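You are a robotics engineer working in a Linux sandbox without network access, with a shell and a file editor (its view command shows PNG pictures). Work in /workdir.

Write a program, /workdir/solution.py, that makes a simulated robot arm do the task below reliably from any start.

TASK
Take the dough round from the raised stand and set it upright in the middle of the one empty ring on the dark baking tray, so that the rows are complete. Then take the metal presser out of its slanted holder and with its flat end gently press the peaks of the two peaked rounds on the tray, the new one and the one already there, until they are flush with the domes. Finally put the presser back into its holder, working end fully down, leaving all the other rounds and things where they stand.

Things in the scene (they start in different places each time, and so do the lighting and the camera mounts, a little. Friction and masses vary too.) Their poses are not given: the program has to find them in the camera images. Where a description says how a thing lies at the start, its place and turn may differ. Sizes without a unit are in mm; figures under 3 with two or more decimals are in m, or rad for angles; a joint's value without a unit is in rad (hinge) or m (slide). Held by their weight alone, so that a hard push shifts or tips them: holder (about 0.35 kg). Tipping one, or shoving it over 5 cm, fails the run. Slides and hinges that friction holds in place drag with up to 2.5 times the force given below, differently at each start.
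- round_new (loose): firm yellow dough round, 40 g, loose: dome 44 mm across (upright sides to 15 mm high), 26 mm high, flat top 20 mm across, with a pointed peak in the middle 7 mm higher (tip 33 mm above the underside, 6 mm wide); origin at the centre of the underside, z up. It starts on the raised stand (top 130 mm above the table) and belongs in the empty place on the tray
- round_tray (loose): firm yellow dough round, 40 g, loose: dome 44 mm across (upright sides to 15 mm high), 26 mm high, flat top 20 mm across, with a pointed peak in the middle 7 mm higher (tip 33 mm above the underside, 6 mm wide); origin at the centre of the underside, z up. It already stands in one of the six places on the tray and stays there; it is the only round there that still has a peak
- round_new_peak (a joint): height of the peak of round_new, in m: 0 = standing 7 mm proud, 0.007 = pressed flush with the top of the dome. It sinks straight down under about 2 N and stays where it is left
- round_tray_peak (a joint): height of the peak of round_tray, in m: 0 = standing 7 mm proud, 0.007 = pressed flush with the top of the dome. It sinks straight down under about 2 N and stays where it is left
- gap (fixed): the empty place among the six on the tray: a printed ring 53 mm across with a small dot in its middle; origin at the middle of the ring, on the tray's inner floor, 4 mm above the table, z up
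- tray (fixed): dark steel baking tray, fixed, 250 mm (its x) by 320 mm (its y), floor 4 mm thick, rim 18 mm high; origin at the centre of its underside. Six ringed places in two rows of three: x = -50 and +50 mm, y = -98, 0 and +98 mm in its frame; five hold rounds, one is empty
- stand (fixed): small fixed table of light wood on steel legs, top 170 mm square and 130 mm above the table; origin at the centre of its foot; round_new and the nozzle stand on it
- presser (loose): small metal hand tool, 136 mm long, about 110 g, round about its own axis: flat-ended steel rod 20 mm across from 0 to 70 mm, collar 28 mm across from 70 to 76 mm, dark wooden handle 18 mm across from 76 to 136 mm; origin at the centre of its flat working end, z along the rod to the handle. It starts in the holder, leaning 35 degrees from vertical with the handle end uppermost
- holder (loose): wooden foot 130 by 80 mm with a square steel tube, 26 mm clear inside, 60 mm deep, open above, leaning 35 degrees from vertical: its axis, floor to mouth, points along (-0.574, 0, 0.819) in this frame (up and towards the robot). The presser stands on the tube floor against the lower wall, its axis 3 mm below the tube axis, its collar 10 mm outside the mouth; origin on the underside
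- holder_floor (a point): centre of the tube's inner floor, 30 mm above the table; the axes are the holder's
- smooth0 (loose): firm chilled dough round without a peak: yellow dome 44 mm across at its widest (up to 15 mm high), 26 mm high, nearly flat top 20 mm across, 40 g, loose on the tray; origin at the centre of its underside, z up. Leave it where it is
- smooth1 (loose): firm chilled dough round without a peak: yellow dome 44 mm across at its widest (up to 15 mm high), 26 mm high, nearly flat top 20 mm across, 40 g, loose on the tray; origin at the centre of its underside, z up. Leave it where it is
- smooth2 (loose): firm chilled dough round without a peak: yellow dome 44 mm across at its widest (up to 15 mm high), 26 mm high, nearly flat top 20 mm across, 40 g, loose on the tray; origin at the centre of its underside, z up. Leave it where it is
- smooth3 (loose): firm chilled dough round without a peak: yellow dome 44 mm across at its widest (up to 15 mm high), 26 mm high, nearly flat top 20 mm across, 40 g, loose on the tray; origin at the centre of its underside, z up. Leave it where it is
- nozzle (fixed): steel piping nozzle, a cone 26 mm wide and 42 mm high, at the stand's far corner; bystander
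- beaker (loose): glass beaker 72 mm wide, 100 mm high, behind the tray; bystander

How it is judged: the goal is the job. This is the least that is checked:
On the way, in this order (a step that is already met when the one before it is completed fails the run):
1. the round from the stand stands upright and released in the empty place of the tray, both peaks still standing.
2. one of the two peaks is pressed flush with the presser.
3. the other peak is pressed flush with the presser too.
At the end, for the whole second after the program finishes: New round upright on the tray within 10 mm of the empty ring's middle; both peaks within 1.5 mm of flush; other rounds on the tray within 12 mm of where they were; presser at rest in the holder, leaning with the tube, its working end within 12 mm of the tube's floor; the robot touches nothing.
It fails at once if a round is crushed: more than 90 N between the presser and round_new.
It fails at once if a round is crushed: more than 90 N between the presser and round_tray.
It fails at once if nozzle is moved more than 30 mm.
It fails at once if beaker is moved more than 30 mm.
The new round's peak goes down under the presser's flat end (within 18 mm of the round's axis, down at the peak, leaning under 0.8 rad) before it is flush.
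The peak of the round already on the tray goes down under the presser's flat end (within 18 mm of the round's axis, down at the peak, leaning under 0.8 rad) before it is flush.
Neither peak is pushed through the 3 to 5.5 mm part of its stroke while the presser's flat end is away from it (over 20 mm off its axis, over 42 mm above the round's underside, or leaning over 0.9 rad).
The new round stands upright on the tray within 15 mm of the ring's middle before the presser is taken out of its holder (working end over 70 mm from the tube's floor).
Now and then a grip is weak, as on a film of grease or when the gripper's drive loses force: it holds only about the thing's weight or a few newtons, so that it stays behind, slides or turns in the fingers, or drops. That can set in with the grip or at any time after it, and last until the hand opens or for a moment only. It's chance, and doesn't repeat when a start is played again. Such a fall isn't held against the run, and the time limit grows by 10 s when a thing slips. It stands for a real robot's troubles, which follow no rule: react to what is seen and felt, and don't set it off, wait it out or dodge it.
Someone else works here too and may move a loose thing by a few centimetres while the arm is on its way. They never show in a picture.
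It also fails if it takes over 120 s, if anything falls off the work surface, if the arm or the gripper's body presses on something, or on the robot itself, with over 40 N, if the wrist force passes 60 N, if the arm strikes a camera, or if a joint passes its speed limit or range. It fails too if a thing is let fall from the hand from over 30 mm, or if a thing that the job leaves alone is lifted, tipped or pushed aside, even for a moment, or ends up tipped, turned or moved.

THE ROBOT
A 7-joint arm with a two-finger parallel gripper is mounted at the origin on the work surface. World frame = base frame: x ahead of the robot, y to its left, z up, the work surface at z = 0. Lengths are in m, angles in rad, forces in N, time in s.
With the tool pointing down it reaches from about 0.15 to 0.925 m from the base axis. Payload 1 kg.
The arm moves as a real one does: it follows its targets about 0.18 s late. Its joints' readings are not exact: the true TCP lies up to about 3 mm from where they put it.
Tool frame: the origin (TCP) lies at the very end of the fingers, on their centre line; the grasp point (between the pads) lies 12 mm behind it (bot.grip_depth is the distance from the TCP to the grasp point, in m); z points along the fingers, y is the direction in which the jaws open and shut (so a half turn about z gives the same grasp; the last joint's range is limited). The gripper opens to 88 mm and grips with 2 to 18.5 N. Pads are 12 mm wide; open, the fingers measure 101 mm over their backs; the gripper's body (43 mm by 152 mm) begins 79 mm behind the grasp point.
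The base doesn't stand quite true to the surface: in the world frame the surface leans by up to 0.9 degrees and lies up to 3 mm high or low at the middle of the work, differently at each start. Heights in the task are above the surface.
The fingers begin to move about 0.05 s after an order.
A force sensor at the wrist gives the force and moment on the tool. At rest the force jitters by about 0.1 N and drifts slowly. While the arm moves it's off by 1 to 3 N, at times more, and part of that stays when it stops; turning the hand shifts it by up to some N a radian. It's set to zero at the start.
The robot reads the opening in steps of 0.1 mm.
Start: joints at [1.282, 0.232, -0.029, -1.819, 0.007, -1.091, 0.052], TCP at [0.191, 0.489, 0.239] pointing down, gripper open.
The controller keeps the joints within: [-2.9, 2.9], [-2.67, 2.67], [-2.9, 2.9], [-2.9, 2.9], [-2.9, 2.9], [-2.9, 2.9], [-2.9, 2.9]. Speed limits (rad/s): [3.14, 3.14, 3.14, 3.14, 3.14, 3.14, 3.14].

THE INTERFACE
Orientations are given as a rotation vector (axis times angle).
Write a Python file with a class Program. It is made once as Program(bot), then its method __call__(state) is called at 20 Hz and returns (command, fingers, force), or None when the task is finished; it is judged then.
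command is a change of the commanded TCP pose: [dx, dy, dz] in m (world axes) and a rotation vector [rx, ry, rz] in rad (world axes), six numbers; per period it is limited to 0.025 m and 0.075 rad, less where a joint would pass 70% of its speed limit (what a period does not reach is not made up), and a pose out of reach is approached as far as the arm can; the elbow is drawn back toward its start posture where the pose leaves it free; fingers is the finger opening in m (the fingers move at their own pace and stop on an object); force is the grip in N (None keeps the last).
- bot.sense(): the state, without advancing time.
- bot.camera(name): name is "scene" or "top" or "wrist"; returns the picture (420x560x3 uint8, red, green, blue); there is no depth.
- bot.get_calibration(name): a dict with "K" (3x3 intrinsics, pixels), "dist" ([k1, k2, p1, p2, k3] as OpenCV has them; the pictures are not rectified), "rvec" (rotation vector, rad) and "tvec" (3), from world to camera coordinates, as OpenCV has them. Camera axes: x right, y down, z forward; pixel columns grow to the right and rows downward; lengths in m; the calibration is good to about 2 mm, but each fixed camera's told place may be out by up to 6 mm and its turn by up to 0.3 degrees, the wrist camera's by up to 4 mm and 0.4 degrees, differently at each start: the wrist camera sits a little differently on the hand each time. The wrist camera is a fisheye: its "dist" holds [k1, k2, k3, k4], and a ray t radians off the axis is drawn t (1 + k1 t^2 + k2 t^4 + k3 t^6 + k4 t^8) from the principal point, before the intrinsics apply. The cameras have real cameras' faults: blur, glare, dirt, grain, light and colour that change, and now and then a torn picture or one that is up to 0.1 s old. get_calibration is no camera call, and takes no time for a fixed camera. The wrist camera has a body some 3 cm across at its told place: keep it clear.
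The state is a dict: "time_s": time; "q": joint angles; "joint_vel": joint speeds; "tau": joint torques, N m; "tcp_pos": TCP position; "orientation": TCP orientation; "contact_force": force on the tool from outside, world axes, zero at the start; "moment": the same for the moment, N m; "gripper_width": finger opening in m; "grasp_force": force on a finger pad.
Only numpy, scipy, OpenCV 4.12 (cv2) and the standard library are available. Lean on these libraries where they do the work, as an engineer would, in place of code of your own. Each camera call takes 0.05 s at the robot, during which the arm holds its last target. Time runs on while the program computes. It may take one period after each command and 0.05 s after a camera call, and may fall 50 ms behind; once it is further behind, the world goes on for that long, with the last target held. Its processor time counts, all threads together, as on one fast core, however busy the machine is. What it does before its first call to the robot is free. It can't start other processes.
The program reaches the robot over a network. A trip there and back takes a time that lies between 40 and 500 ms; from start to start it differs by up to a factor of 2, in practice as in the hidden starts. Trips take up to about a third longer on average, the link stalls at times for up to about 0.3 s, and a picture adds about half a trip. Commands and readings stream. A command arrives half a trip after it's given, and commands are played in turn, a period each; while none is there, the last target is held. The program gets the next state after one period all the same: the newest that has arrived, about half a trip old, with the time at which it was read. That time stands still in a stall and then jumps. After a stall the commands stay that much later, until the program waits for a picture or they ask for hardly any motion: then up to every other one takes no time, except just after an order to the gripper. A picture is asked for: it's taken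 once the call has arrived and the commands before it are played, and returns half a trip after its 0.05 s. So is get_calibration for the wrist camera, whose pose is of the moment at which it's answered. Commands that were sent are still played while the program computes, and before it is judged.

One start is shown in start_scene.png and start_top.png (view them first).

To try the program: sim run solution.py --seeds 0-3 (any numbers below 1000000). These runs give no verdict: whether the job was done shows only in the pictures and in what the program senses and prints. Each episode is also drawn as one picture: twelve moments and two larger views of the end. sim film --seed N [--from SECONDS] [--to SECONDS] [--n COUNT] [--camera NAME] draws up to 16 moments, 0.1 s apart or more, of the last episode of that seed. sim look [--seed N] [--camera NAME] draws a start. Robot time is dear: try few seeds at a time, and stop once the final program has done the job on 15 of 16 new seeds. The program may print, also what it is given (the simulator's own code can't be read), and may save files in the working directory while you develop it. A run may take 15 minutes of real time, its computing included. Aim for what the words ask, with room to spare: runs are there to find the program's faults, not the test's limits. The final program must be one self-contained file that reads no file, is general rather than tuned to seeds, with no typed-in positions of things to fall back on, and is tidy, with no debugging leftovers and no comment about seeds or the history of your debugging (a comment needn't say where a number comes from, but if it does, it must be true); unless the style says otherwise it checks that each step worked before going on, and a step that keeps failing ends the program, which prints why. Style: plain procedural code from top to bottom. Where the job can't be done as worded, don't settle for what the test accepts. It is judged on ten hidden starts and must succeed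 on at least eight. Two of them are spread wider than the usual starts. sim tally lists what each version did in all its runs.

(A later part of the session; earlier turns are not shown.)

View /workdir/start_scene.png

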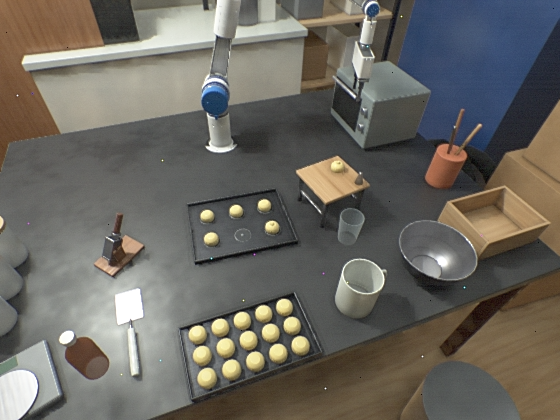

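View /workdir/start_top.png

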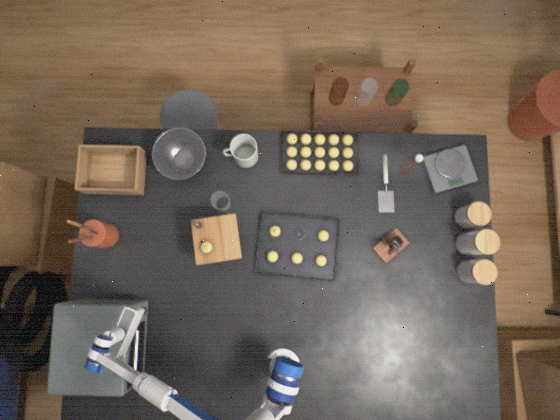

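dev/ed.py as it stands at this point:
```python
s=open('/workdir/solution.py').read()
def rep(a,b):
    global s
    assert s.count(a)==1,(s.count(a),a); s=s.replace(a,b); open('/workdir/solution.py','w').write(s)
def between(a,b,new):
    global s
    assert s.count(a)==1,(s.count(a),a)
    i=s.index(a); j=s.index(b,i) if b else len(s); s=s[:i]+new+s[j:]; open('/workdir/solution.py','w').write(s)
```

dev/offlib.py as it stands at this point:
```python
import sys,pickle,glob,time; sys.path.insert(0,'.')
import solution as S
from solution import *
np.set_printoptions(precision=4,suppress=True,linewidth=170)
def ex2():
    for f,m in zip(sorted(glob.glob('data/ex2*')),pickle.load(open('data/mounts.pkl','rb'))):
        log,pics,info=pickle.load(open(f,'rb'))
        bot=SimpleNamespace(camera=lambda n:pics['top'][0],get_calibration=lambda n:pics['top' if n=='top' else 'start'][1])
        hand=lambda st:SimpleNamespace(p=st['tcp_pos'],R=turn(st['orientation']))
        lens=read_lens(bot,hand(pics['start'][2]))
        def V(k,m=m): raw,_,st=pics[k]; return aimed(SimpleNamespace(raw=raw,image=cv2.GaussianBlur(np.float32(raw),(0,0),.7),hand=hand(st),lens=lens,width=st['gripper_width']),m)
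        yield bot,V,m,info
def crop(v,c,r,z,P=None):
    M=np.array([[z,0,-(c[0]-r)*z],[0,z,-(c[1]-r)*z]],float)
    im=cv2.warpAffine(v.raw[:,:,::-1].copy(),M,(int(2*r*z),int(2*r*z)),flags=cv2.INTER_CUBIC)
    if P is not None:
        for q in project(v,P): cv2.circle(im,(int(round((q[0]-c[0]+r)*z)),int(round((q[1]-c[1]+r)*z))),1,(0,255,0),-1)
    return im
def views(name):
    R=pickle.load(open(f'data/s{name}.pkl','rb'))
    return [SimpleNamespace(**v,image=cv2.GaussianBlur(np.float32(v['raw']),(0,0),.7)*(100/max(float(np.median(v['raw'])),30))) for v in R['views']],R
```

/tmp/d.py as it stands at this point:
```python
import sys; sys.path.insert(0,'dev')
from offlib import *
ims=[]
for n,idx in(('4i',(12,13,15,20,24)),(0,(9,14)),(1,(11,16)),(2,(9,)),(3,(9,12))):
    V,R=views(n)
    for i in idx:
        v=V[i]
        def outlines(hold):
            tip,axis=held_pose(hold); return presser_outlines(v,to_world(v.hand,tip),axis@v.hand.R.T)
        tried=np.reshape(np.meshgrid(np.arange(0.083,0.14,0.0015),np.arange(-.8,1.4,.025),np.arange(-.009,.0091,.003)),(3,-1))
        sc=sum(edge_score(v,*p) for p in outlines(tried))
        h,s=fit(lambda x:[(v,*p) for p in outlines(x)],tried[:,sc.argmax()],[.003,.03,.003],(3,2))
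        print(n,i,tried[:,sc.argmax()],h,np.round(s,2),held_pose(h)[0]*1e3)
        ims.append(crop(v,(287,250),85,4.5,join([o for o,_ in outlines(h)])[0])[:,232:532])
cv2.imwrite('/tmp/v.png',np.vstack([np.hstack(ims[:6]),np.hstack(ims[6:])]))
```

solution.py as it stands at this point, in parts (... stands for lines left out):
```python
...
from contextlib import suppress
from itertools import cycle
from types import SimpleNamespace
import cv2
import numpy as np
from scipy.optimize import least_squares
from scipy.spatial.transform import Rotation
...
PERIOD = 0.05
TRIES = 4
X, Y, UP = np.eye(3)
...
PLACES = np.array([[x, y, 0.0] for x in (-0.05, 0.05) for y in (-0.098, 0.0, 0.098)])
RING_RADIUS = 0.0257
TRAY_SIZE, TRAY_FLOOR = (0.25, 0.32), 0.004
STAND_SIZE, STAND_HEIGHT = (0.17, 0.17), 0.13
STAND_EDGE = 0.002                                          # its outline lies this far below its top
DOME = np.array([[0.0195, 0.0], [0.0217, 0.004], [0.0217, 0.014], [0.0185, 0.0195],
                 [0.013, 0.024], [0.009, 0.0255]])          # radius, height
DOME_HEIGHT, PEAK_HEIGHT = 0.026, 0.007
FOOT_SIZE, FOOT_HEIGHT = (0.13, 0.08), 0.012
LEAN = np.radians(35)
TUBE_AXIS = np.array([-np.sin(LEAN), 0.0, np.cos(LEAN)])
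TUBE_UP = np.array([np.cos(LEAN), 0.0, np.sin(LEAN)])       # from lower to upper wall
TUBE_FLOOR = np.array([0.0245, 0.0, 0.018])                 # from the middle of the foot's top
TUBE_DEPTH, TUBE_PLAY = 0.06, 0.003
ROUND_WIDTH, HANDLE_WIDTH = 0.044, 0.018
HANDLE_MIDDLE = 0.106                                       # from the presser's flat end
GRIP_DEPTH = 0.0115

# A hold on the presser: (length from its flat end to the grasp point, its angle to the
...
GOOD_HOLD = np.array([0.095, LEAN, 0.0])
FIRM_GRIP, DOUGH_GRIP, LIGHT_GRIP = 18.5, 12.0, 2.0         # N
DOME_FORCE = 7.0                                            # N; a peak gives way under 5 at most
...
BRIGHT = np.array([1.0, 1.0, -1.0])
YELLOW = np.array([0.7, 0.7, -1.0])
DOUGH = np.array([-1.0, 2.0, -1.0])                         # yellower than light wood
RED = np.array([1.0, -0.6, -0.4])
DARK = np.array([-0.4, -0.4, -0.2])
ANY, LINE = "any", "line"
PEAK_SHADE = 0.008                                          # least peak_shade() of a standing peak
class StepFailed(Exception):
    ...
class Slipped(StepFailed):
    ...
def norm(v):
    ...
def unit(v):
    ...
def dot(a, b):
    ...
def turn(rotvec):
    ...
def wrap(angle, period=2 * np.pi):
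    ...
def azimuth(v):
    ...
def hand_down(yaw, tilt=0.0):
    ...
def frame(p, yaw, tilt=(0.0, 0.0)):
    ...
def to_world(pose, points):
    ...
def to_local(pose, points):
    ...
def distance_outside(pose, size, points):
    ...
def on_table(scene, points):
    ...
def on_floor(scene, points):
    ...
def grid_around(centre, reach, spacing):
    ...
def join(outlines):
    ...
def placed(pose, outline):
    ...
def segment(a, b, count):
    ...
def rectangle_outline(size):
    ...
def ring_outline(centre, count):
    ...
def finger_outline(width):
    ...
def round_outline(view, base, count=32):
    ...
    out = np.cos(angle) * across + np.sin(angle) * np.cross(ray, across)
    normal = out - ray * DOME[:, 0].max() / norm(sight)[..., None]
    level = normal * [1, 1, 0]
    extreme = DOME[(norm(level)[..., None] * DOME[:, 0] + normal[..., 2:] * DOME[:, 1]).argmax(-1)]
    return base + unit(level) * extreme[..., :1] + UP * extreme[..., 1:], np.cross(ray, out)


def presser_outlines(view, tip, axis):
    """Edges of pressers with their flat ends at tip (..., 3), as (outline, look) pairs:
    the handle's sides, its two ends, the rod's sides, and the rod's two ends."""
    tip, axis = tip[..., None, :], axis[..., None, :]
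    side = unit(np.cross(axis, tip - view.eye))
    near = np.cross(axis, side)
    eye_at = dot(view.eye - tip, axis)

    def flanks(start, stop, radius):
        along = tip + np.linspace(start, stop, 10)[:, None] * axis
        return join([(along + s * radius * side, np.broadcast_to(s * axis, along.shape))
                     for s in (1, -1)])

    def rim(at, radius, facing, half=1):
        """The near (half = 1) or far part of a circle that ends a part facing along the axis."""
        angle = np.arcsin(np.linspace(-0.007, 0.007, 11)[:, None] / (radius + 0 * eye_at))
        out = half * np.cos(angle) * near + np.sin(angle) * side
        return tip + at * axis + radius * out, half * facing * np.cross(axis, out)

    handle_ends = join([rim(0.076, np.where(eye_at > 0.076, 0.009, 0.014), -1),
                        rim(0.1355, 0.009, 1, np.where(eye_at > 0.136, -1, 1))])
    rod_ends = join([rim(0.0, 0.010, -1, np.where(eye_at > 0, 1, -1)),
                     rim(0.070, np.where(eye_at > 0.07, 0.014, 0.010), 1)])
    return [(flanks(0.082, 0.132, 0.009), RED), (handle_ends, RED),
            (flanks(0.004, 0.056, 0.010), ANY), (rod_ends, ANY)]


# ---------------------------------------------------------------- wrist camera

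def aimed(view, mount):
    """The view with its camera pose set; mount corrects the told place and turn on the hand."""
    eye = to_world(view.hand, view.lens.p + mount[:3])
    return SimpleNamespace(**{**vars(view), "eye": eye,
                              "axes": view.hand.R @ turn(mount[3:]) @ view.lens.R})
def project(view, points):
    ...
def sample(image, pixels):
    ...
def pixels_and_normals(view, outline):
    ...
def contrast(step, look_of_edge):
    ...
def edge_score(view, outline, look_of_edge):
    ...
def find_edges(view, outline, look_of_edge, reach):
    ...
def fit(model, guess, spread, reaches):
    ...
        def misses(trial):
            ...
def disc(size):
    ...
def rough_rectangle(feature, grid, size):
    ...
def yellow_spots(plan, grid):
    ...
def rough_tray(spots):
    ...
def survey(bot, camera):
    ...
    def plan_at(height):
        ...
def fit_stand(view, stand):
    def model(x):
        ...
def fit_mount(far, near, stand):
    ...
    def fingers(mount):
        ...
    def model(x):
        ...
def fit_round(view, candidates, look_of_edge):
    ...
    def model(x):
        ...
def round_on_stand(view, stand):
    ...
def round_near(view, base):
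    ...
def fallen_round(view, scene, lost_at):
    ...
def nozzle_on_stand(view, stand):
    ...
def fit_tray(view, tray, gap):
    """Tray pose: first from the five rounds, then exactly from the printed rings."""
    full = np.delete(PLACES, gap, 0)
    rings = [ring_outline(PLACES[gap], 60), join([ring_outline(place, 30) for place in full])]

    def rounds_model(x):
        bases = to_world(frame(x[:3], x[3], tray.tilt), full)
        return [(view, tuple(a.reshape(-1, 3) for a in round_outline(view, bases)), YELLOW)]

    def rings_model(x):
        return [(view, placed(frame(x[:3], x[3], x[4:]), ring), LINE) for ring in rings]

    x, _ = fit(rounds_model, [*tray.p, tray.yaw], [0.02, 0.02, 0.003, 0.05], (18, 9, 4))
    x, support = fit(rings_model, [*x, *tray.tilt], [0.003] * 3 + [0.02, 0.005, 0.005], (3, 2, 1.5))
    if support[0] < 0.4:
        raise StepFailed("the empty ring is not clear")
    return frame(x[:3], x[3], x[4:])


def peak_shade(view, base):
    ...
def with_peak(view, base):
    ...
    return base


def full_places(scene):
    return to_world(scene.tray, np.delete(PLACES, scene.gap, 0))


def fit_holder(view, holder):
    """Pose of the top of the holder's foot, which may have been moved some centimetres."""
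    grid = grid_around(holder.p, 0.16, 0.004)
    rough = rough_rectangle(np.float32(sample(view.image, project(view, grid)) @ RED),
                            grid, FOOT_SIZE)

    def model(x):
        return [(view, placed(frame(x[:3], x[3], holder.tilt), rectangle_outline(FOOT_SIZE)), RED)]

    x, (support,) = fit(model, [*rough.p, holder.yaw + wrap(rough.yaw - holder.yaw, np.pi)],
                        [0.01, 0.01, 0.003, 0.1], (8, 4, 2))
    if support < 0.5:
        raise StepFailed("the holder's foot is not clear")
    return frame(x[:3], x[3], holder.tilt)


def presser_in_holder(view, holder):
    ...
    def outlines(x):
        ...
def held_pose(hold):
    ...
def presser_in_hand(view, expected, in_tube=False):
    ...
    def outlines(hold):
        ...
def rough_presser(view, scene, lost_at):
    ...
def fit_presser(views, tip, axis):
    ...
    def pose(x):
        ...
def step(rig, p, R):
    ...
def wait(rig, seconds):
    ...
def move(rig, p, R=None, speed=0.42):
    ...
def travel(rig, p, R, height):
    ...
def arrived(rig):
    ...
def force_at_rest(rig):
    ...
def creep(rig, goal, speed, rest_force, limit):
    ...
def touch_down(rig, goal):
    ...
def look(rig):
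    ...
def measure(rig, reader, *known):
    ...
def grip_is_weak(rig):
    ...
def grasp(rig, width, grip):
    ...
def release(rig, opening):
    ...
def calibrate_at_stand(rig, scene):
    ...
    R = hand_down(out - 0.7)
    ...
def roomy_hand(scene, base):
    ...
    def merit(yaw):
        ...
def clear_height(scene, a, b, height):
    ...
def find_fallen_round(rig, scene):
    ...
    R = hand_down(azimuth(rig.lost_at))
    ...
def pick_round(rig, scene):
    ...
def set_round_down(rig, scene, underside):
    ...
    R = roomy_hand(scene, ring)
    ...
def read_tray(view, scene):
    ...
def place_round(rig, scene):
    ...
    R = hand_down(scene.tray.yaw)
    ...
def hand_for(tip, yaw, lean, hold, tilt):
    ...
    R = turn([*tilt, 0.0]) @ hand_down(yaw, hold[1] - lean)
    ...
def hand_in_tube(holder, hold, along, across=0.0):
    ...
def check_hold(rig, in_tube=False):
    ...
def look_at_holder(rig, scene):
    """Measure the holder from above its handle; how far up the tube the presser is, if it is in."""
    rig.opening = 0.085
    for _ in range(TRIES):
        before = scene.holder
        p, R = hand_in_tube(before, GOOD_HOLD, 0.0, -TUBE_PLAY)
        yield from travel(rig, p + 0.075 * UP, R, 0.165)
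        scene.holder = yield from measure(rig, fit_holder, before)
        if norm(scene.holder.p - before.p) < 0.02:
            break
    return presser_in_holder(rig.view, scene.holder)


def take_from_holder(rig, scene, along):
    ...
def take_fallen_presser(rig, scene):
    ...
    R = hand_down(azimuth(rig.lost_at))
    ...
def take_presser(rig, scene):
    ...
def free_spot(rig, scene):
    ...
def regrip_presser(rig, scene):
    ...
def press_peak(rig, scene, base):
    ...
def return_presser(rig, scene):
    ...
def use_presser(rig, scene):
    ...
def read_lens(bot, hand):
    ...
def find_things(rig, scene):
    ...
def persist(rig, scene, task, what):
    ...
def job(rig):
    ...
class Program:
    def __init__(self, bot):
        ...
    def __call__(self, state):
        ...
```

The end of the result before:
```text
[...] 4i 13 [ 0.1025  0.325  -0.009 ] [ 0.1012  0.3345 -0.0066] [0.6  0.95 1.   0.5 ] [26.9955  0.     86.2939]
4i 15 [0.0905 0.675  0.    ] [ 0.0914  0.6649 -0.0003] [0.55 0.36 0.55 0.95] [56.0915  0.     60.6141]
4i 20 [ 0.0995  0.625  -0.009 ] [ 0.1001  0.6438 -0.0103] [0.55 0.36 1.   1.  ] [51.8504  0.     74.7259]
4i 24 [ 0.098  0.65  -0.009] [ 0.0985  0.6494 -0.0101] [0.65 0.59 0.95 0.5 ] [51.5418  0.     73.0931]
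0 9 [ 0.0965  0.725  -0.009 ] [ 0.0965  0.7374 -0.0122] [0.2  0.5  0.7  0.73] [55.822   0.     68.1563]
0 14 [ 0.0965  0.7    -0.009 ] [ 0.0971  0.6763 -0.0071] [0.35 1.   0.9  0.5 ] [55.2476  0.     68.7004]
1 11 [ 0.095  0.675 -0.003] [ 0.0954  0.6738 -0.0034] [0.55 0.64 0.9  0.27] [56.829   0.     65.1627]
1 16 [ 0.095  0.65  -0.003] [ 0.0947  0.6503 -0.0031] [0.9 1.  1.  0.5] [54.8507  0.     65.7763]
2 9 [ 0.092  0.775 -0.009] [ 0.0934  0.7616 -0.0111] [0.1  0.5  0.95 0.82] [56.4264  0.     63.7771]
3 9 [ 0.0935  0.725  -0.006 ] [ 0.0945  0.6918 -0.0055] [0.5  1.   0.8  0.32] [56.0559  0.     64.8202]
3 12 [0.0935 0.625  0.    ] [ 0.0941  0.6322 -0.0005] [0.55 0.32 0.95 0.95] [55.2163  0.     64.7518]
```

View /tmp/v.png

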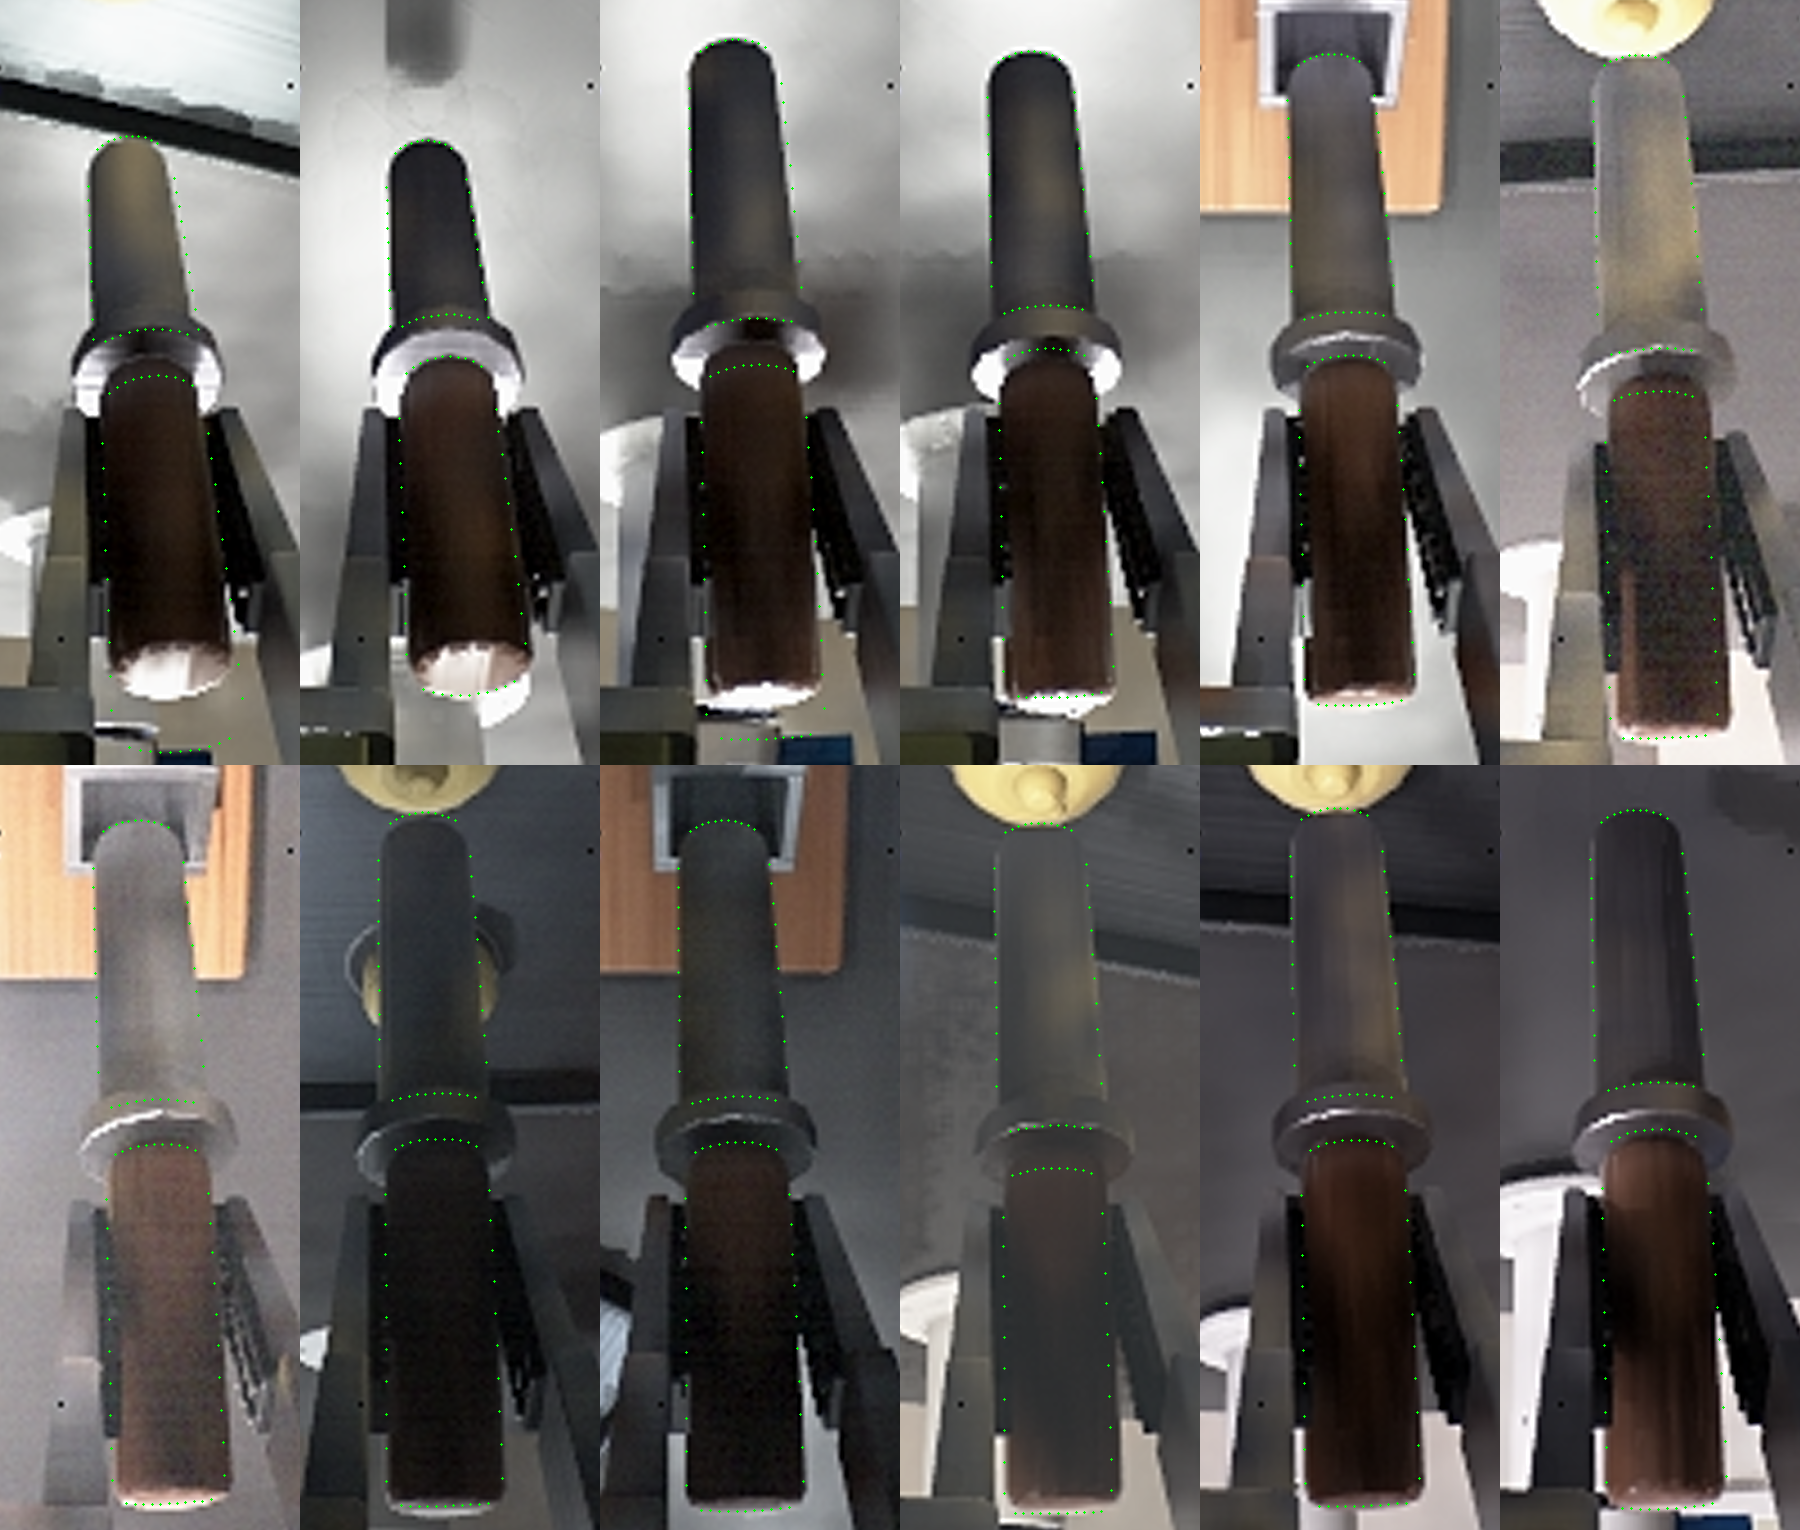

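```bash
cd /workdir; python3 - <<'E'
import sys; sys.path.insert(0,'dev')
from ed import *
between("def presser_outlines","# ---------------------------------------------------------------- wrist camera",'''def presser_outlines(view, tip, axis, names, G=(0.076, 0.076, 0.135, 0.135)):
    """The named edges of pressers with their flat ends at tip (..., 3), as (outline, look) pairs."""
    tip, axis = tip[..., None, :], axis[..., None, :]
    side = unit(np.cross(axis, tip - view.eye))
    near = np.cross(axis, side)
    eye_at = dot(view.eye - tip, axis)

    def flanks(start, stop, radius):
        along = tip + np.linspace(start, stop, 10)[:, None] * axis
        return join([(along + s * radius * side, np.broadcast_to(s * axis, along.shape))
                     for s in (1, -1)])

    def rim(at, radius, facing, half=1, span=0.8):
        """The near (half = 1) or far part of a circle that ends a part facing along the axis."""
        angle = span * np.linspace(-1, 1, 13)[:, None]
        out = half * np.cos(angle) * near + np.sin(angle) * side
        return tip + at * axis + radius * out, half * facing * np.cross(axis, out)

    collar_hides_neck = eye_at < 0.076
    edges = {
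        "handle": lambda: (flanks(0.082, 0.132, 0.009), RED),
        "neck": lambda: (rim(G[0], np.where(collar_hides_neck, 0.014, 0.009), -1,
                             span=np.where(collar_hides_neck, 0.5, 0.8)), RED),
        "butt": lambda: (rim(G[2], 0.009, 1, np.where(eye_at > 0.136, -1, 1)), RED),
        "butt crease": lambda: (rim(G[3], 0.009, 1), DARK),
        "collar": lambda: (rim(G[1], 0.014, -1, span=1.4), ANY),
        "rod": lambda: (flanks(0.004, 0.056, 0.010), ANY),
        "flat end": lambda: (rim(0.0, 0.010, -1, np.where(eye_at > 0, 1, -1), 1.0), ANY)}
    return [edges[name]() for name in names]


''')
E
cat > /tmp/d.py <<'E'
import sys; sys.path.insert(0,'dev')
from offlib import *
N=['handle','neck','collar','butt','butt crease','rod','flat end']
for n,idx in((0,(8,13,14)),(1,(10,15,16)),(2,(8,13,14)),(3,(8,12)),('4i',(11,)),('5i',(8,))):
    V,R=views(n)
    for i in idx:
        v=V[i]; out=[]
        for nm in N[1:5]+N[6:]:
            def o(L):
                tip,axis=held_pose([L[0],LEAN,0]); return presser_outlines(v,to_world(v.hand,tip),axis@v.hand.R.T,[nm])
            x,s=fit(lambda x:[(v,*p) for p in o(x)],[.095],[.005],(3,2)); out.append('%s %.1f (%.1f)'%(nm,x[0]*1e3,s[0]))
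        print(n,i,' | '.join(out))
print('in holder: along')
for n in (0,1,2,3,'4i','5i'):
    V,R=views(n); xt=[f[4] for f in R['fits'] if 'rings_model' in f[1]][0]
    for f in [f for f in R['fits'] if 'fit_holder' in f[1]][:2]:
        hd=frame(f[4][:3],f[4][3],xt[4:]); v=V[f[0]]; out=[]
        for nm in N[1:5]:
            o=lambda x:presser_outlines(v,to_world(hd,TUBE_FLOOR-TUBE_PLAY*TUBE_UP+x[0]*TUBE_AXIS),hd.R@TUBE_AXIS,[nm])
            x,s=fit(lambda x:[(v,*p) for p in o(x)],[0],[.005],(3,2)); out.append('%s %.1f (%.1f)'%(nm,x[0]*1e3,s[0]))
        print(n,f[0],' | '.join(out))
E
python3 /tmp/d.py
```

```text
0 8 neck 94.0 (1.0) | collar 95.9 (0.4) | butt 96.4 (1.0) | butt crease 95.6 (1.0) | flat end 98.9 (0.3)
0 13 neck 94.2 (1.0) | collar 95.7 (0.6) | butt 96.4 (1.0) | butt crease 95.7 (1.0) | flat end 95.5 (1.0)
0 14 neck 94.2 (1.0) | collar 95.8 (0.5) | butt 96.3 (1.0) | butt crease 95.7 (1.0) | flat end 95.7 (0.8)
1 10 neck 92.4 (0.8) | collar 94.2 (0.5) | butt 94.0 (1.0) | butt crease 92.8 (0.7) | flat end 96.2 (0.3)
1 15 neck 92.9 (1.0) | collar 94.3 (0.5) | butt 94.0 (1.0) | butt crease 92.8 (0.8) | flat end 94.9 (1.0)
1 16 neck 92.9 (1.0) | collar 94.2 (0.5) | butt 94.0 (1.0) | butt crease 92.9 (0.6) | flat end 95.1 (0.9)
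2 8 neck 92.6 (1.0) | collar 94.2 (0.7) | butt 93.7 (1.0) | butt crease 93.0 (0.8) | flat end 96.7 (0.0)
2 13 neck 92.6 (1.0) | collar 94.2 (0.7) | butt 93.7 (1.0) | butt crease 93.0 (0.8) | flat end 94.8 (1.0)
2 14 neck 92.5 (1.0) | collar 94.2 (0.6) | butt 93.7 (1.0) | butt crease 93.0 (0.8) | flat end 95.0 (0.8)
3 8 neck 92.4 (1.0) | collar 93.7 (0.9) | butt 93.6 (1.0) | butt crease 92.7 (1.0) | flat end 89.7 (0.0)
3 12 neck 92.2 (1.0) | collar 94.7 (0.6) | butt 93.6 (0.6) | butt crease 94.7 (0.0) | flat end 95.7 (1.0)
4i 11 neck 94.2 (1.0) | collar 95.6 (0.6) | butt 96.0 (1.0) | butt crease 95.1 (1.0) | flat end 96.7 (0.3)
5i 8 neck 92.1 (0.9) | collar 93.7 (0.8) | butt 93.2 (1.0) | butt crease 93.0 (0.5) | flat end 94.8 (0.2)
in holder: along
0 6 neck 2.0 (1.0) | collar 0.5 (0.8) | butt -0.7 (0.9) | butt crease -0.0 (0.9)
0 7 neck 2.0 (0.9) | collar 0.3 (0.6) | butt -0.2 (1.0) | butt crease 0.8 (0.8)
1 8 neck 3.6 (1.0) | collar 0.2 (0.8) | butt 0.7 (1.0) | butt crease 1.9 (0.9)
1 9 neck 2.9 (1.0) | collar 1.5 (0.8) | butt 1.7 (1.0) | butt crease 0.0 (0.0)
2 6 neck 4.1 (1.0) | collar 2.4 (0.7) | butt 1.3 (1.0) | butt crease 1.6 (1.0)
2 7 neck -1.5 (0.0) | collar 2.1 (0.5) | butt 2.4 (1.0) | butt crease 1.0 (0.2)
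3 6 neck 4.7 (0.9) | collar 3.4 (0.5) | butt 2.2 (0.9) | butt crease 2.4 (0.8)
3 7 neck -0.3 (0.0) | collar 3.1 (0.6) | butt 2.9 (0.9) | butt crease 1.3 (0.0)
4i 9 neck 2.8 (1.0) | collar 0.4 (0.5) | butt 0.1 (1.0) | butt crease 1.5 (1.0)
4i 10 neck 3.0 (1.0) | collar 0.9 (0.6) | butt 1.1 (1.0) | butt crease 2.0 (1.0)
5i 6 neck 3.7 (1.0) | collar 2.6 (0.5) | butt 1.1 (1.0) | butt crease 2.0 (1.0)
5i 7 neck 3.7 (0.8) | collar 1.9 (0.6) | butt 2.4 (0.9) | butt crease 2.3 (0.3)
```

```bash
cd /workdir; python3 - <<'E'
import sys; sys.path.insert(0,'dev')
from ed import *
rep(", G=(0.076, 0.076, 0.135, 0.135)","");rep("rim(G[0], np","rim(0.0775, np");rep("G[1]","0.076");rep("G[2]","0.135");rep("G[3]","0.1357")
rep("[0.0245, 0.0, 0.018])                 #","[0.024, 0.0, 0.0185])                 #")
E
cat > /tmp/d.py <<'E'
import sys; sys.path.insert(0,'dev')
from offlib import *
ims=[];N=['handle','neck','collar','butt','butt crease','rod','flat end']
for n,idx in(('4i',range(12,25)),(0,range(9,15)),(1,range(11,17)),(2,range(9,15)),(3,range(9,19))):
    V,R=views(n)
    for i in idx:
        v=V[i]
        def outlines(hold):
            tip,axis=held_pose(hold); return presser_outlines(v,to_world(v.hand,tip),axis@v.hand.R.T,N)
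        tried=np.reshape(np.meshgrid(np.arange(0.083,0.14,0.0015),np.arange(-.4,1.2,.025),np.arange(-.012,.0061,.003)),(3,-1))
        t=time.process_time(); sc=sum(edge_score(v,*p) for p in outlines(tried)); t=time.process_time()-t
        h,s=fit(lambda x:[(v,*p) for p in outlines(x)],tried[:,sc.argmax()],[.003,.03,.002],(3,2))
        h0,s0=fit(lambda x:[(v,*p) for p in outlines(x)],GOOD_HOLD,[.003,.03,.0005],(3,2))
        e=lambda h:sum(edge_score(v,*p) for p in outlines(h[:,None]))[0]
        print(n,i,h,np.round(s,1),(held_pose(h)[0]*1e3).round(1),'%.2f'%e(h),'| local',h0,'%.2f'%e(h0),'%.2f'%t)
E
python3 /tmp/d.py
```

```text
4i 12 [0.0935 0.2989 0.0016] [0.6 0.9 0.5 0.  0.7 1.  0.6] [29.1  0.  77.4] 6.97 | local [0.0932 0.5943 0.    ] 3.99 2.41
4i 13 [ 0.0996  0.3232 -0.0041] [0.7 1.  0.7 1.  0.6 1.  1. ] [27.7  0.  84.2] 8.57 | local [ 0.094   0.5857 -0.0001] 3.98 1.62
4i 14 [ 0.0974  0.3036 -0.0015] [0.6 1.  0.5 1.  0.6 1.  1. ] [27.7  0.  81.9] 8.61 | local [0.0937 0.5893 0.0001] 4.64 1.98
4i 15 [ 0.0988  0.6372 -0.0046] [0.6 0.8 0.6 0.2 0.8 1.  1. ] [55.1  0.  70.7] 7.83 | local [ 0.0969  0.6038 -0.0002] 7.17 2.08
4i 16 [ 0.1037  0.6307 -0.0042] [0.6 1.  0.5 0.2 0.3 0.9 1. ] [57.8  0.  74.7] 7.58 | local [0.0951 0.6557 0.0002] 5.10 2.15
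4i 17 [ 0.1042  0.6456 -0.0061] [0.5 0.8 0.4 0.3 0.5 0.9 1. ] [57.9  0.  75.4] 7.65 | local [0.0942 0.6452 0.0001] 4.93 2.11
4i 18 [ 0.1046  0.6269 -0.0046] [0.6 1.  0.8 0.4 0.  1.  1. ] [57.6  0.  75.9] 7.88 | local [0.097  0.6385 0.0001] 4.44 2.07
4i 19 [ 0.1043  0.6314 -0.0048] [0.6 1.  0.8 0.5 0.  1.  1. ] [57.7  0.  75.5] 7.98 | local [ 0.0967  0.6426 -0.0001] 5.00 2.37
4i 20 [ 0.099   0.6652 -0.0112] [0.5 1.  0.6 0.5 0.6 1.  1. ] [52.3  0.  73.3] 8.28 | local [ 0.0943  0.5901 -0.0004] 5.28 2.23
4i 21 [ 0.0994  0.6573 -0.0108] [0.6 1.  0.7 0.5 0.1 1.  1. ] [52.1  0.  73.8] 8.37 | local [ 0.0937  0.5947 -0.0001] 4.21 1.90
4i 22 [ 0.0993  0.6579 -0.0108] [0.6 1.  0.7 0.5 0.1 1.  1. ] [52.1  0.  73.7] 8.38 | local [ 0.0938  0.5937 -0.0002] 4.24 2.35
4i 23 [ 0.0981  0.6304 -0.0082] [0.6 1.  0.3 1.  1.  1.  1. ] [51.2  0.  72.6] 8.68 | local [ 0.0958  0.5689 -0.0004] 8.13 2.25
4i 24 [ 0.0979  0.6261 -0.0076] [0.7 1.  0.3 1.  1.  1.  0.9] [51.3  0.  72.3] 8.31 | local [ 0.0959  0.5719 -0.0004] 7.73 2.36
0 9 [ 0.0966  0.6208 -0.0011] [0.4 0.8 0.5 1.  0.8 0.8 0.8] [55.3  0.  67.7] 7.26 | local [ 0.0963  0.6125 -0.0003] 7.14 2.13
0 10 [ 0.0968  0.6304 -0.0023] [0.6 0.8 0.5 1.  0.8 1.  0.7] [55.2  0.  68. ] 7.35 | local [ 0.0963  0.6115 -0.0003] 7.22 2.04
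0 11 [ 0.0965  0.6188 -0.0011] [0.5 0.8 0.8 1.  0.9 0.8 0.6] [55.1  0.  67.8] 7.00 | local [ 0.0963  0.6116 -0.0003] 7.00 2.24
0 12 [ 0.0965  0.6205 -0.0013] [0.6 0.7 0.6 1.  0.9 0.7 0.6] [55.1  0.  67.8] 6.99 | local [ 0.0962  0.612  -0.0003] 7.03 1.81
0 13 [ 0.0968  0.6195 -0.0019] [0.6 1.  0.7 0.9 1.  0.8 1. ] [54.6  0.  68.4] 7.93 | local [ 0.0963  0.6071 -0.0004] 7.92 2.08
0 14 [ 0.0967  0.6209 -0.0018] [0.6 1.  0.5 1.  1.  1.  0.8] [54.8  0.  68.2] 7.49 | local [ 0.0963  0.6088 -0.0004] 7.46 2.36
1 11 [ 0.0947  0.6573 -0.001 ] [0.6 0.7 0.7 0.7 0.5 0.8 0.4] [57.1  0.  64.1] 6.87 | local [0.0946 0.6421 0.    ] 6.86 1.86
1 12 [ 0.0947  0.6583 -0.0016] [0.6 0.7 0.5 0.8 0.5 0.8 0.4] [56.7  0.  64.4] 6.99 | local [ 0.0945  0.6422 -0.0001] 6.97 2.39
1 13 [ 0.0945  0.6523 -0.0008] [0.6 0.8 0.8 0.9 0.8 1.  0.2] [56.7  0.  64. ] 7.52 | local [0.0943 0.6239 0.    ] 7.48 2.41
1 14 [ 0.0947  0.6611 -0.0015] [0.6 0.9 0.5 0.8 0.7 1.  0.4] [56.9  0.  64.2] 7.50 | local [ 0.0943  0.6417 -0.0001] 7.40 2.21
1 15 [0.0939 0.6189 0.0003] [0.7 1.  0.5 1.  0.6 1.  1. ] [54.7  0.  64.8] 8.17 | local [0.094  0.6196 0.0001] 8.17 2.26
1 16 [0.0939 0.6188 0.0005] [0.6 1.  0.5 1.  0.5 1.  0.9] [54.9  0.  64.7] 8.14 | local [0.094  0.6207 0.0002] 8.14 2.41
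2 9 [0.0937 0.631  0.0001] [0.2 0.8 0.8 1.  1.  0.9 0.7] [55.4  0.  64.1] 5.98 | local [0.0937 0.6285 0.0001] 5.95 2.43
2 10 [0.0937 0.6537 0.0003] [0.4 0.9 0.8 1.  0.9 1.  0.4] [57.2  0.  62.7] 6.08 | local [0.0937 0.651  0.0001] 6.08 2.25
2 11 [0.0937 0.6253 0.0004] [0.3 0.9 0.4 0.5 1.  0.9 0.7] [55.2  0.  64.2] 6.61 | local [0.0938 0.6272 0.0001] 6.60 2.17
2 12 [ 0.0943  0.6628 -0.0008] [0.4 0.9 0.5 1.  0.8 1.  0.4] [57.4  0.  63.3] 6.20 | local [0.0941 0.6515 0.    ] 6.22 2.38
2 13 [ 0.0939  0.6238 -0.0003] [0.8 1.  0.6 1.  0.8 0.8 1. ] [54.7  0.  64.9] 7.24 | local [0.0938 0.6191 0.0002] 7.24 2.12
2 14 [ 0.0939  0.6255 -0.0002] [0.8 1.  0.5 1.  0.8 0.9 0.8] [54.8  0.  64.7] 7.24 | local [0.0938 0.621  0.0001] 7.24 2.22
3 9 [ 0.0939  0.6426 -0.0008] [0.6 1.  0.8 1.  0.5 0.8 0.7] [55.7  0.  64.1] 8.04 | local [ 0.0938  0.6343 -0.0002] 7.97 2.23
3 10 [ 0.0937  0.6754 -0.0008] [0.6 1.  0.8 1.  0.6 0.8 0.5] [57.9  0.  62.1] 7.63 | local [ 0.0937  0.654  -0.0001] 7.67 2.28
3 11 [ 0.0938  0.6433 -0.0009] [0.6 1.  0.8 0.5 0.5 0.7 0.8] [55.6  0.  64.1] 7.60 | local [0.0935 0.6345 0.    ] 7.60 1.72
3 12 [0.0932 0.6304 0.0005] [0.5 1.  0.5 0.6 1.  1.  1. ] [55.3  0.  63.5] 8.67 | local [0.0934 0.633  0.0001] 8.68 1.58
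3 13 [ 0.0937  0.6358 -0.0005] [0.6 1.  0.6 1.  0.7 0.8 1. ] [55.3  0.  64.2] 8.39 | local [ 0.0937  0.6323 -0.0001] 8.40 1.67
3 14 [ 0.098   0.6313 -0.002 ] [0.6 1.  0.5 1.  0.5 0.9 1. ] [56.2  0.  68.8] 8.37 | local [ 0.0975  0.617  -0.0003] 8.30 1.78
3 15 [ 0.0978  0.6613 -0.0021] [0.6 1.  0.7 1.  0.5 0.8 0.7] [58.4  0.  66.9] 8.18 | local [ 0.0973  0.6392 -0.0003] 8.08 2.10
3 16 [ 0.0978  0.6641 -0.0021] [0.6 1.  0.7 1.  0.5 0.8 0.5] [58.6  0.  66.8] 8.22 | local [ 0.0973  0.64   -0.0003] 8.10 2.09
3 17 [ 0.0978  0.6252 -0.0016] [0.8 1.  0.6 1.  0.9 1.  1. ] [55.9  0.  68.7] 8.48 | local [ 0.0973  0.6137 -0.0003] 8.44 1.91
3 18 [ 0.0978  0.6293 -0.0017] [0.7 1.  0.7 1.  0.9 1.  0.9] [56.2  0.  68.6] 8.50 | local [ 0.0974  0.6175 -0.0003] 8.48 2.23
```

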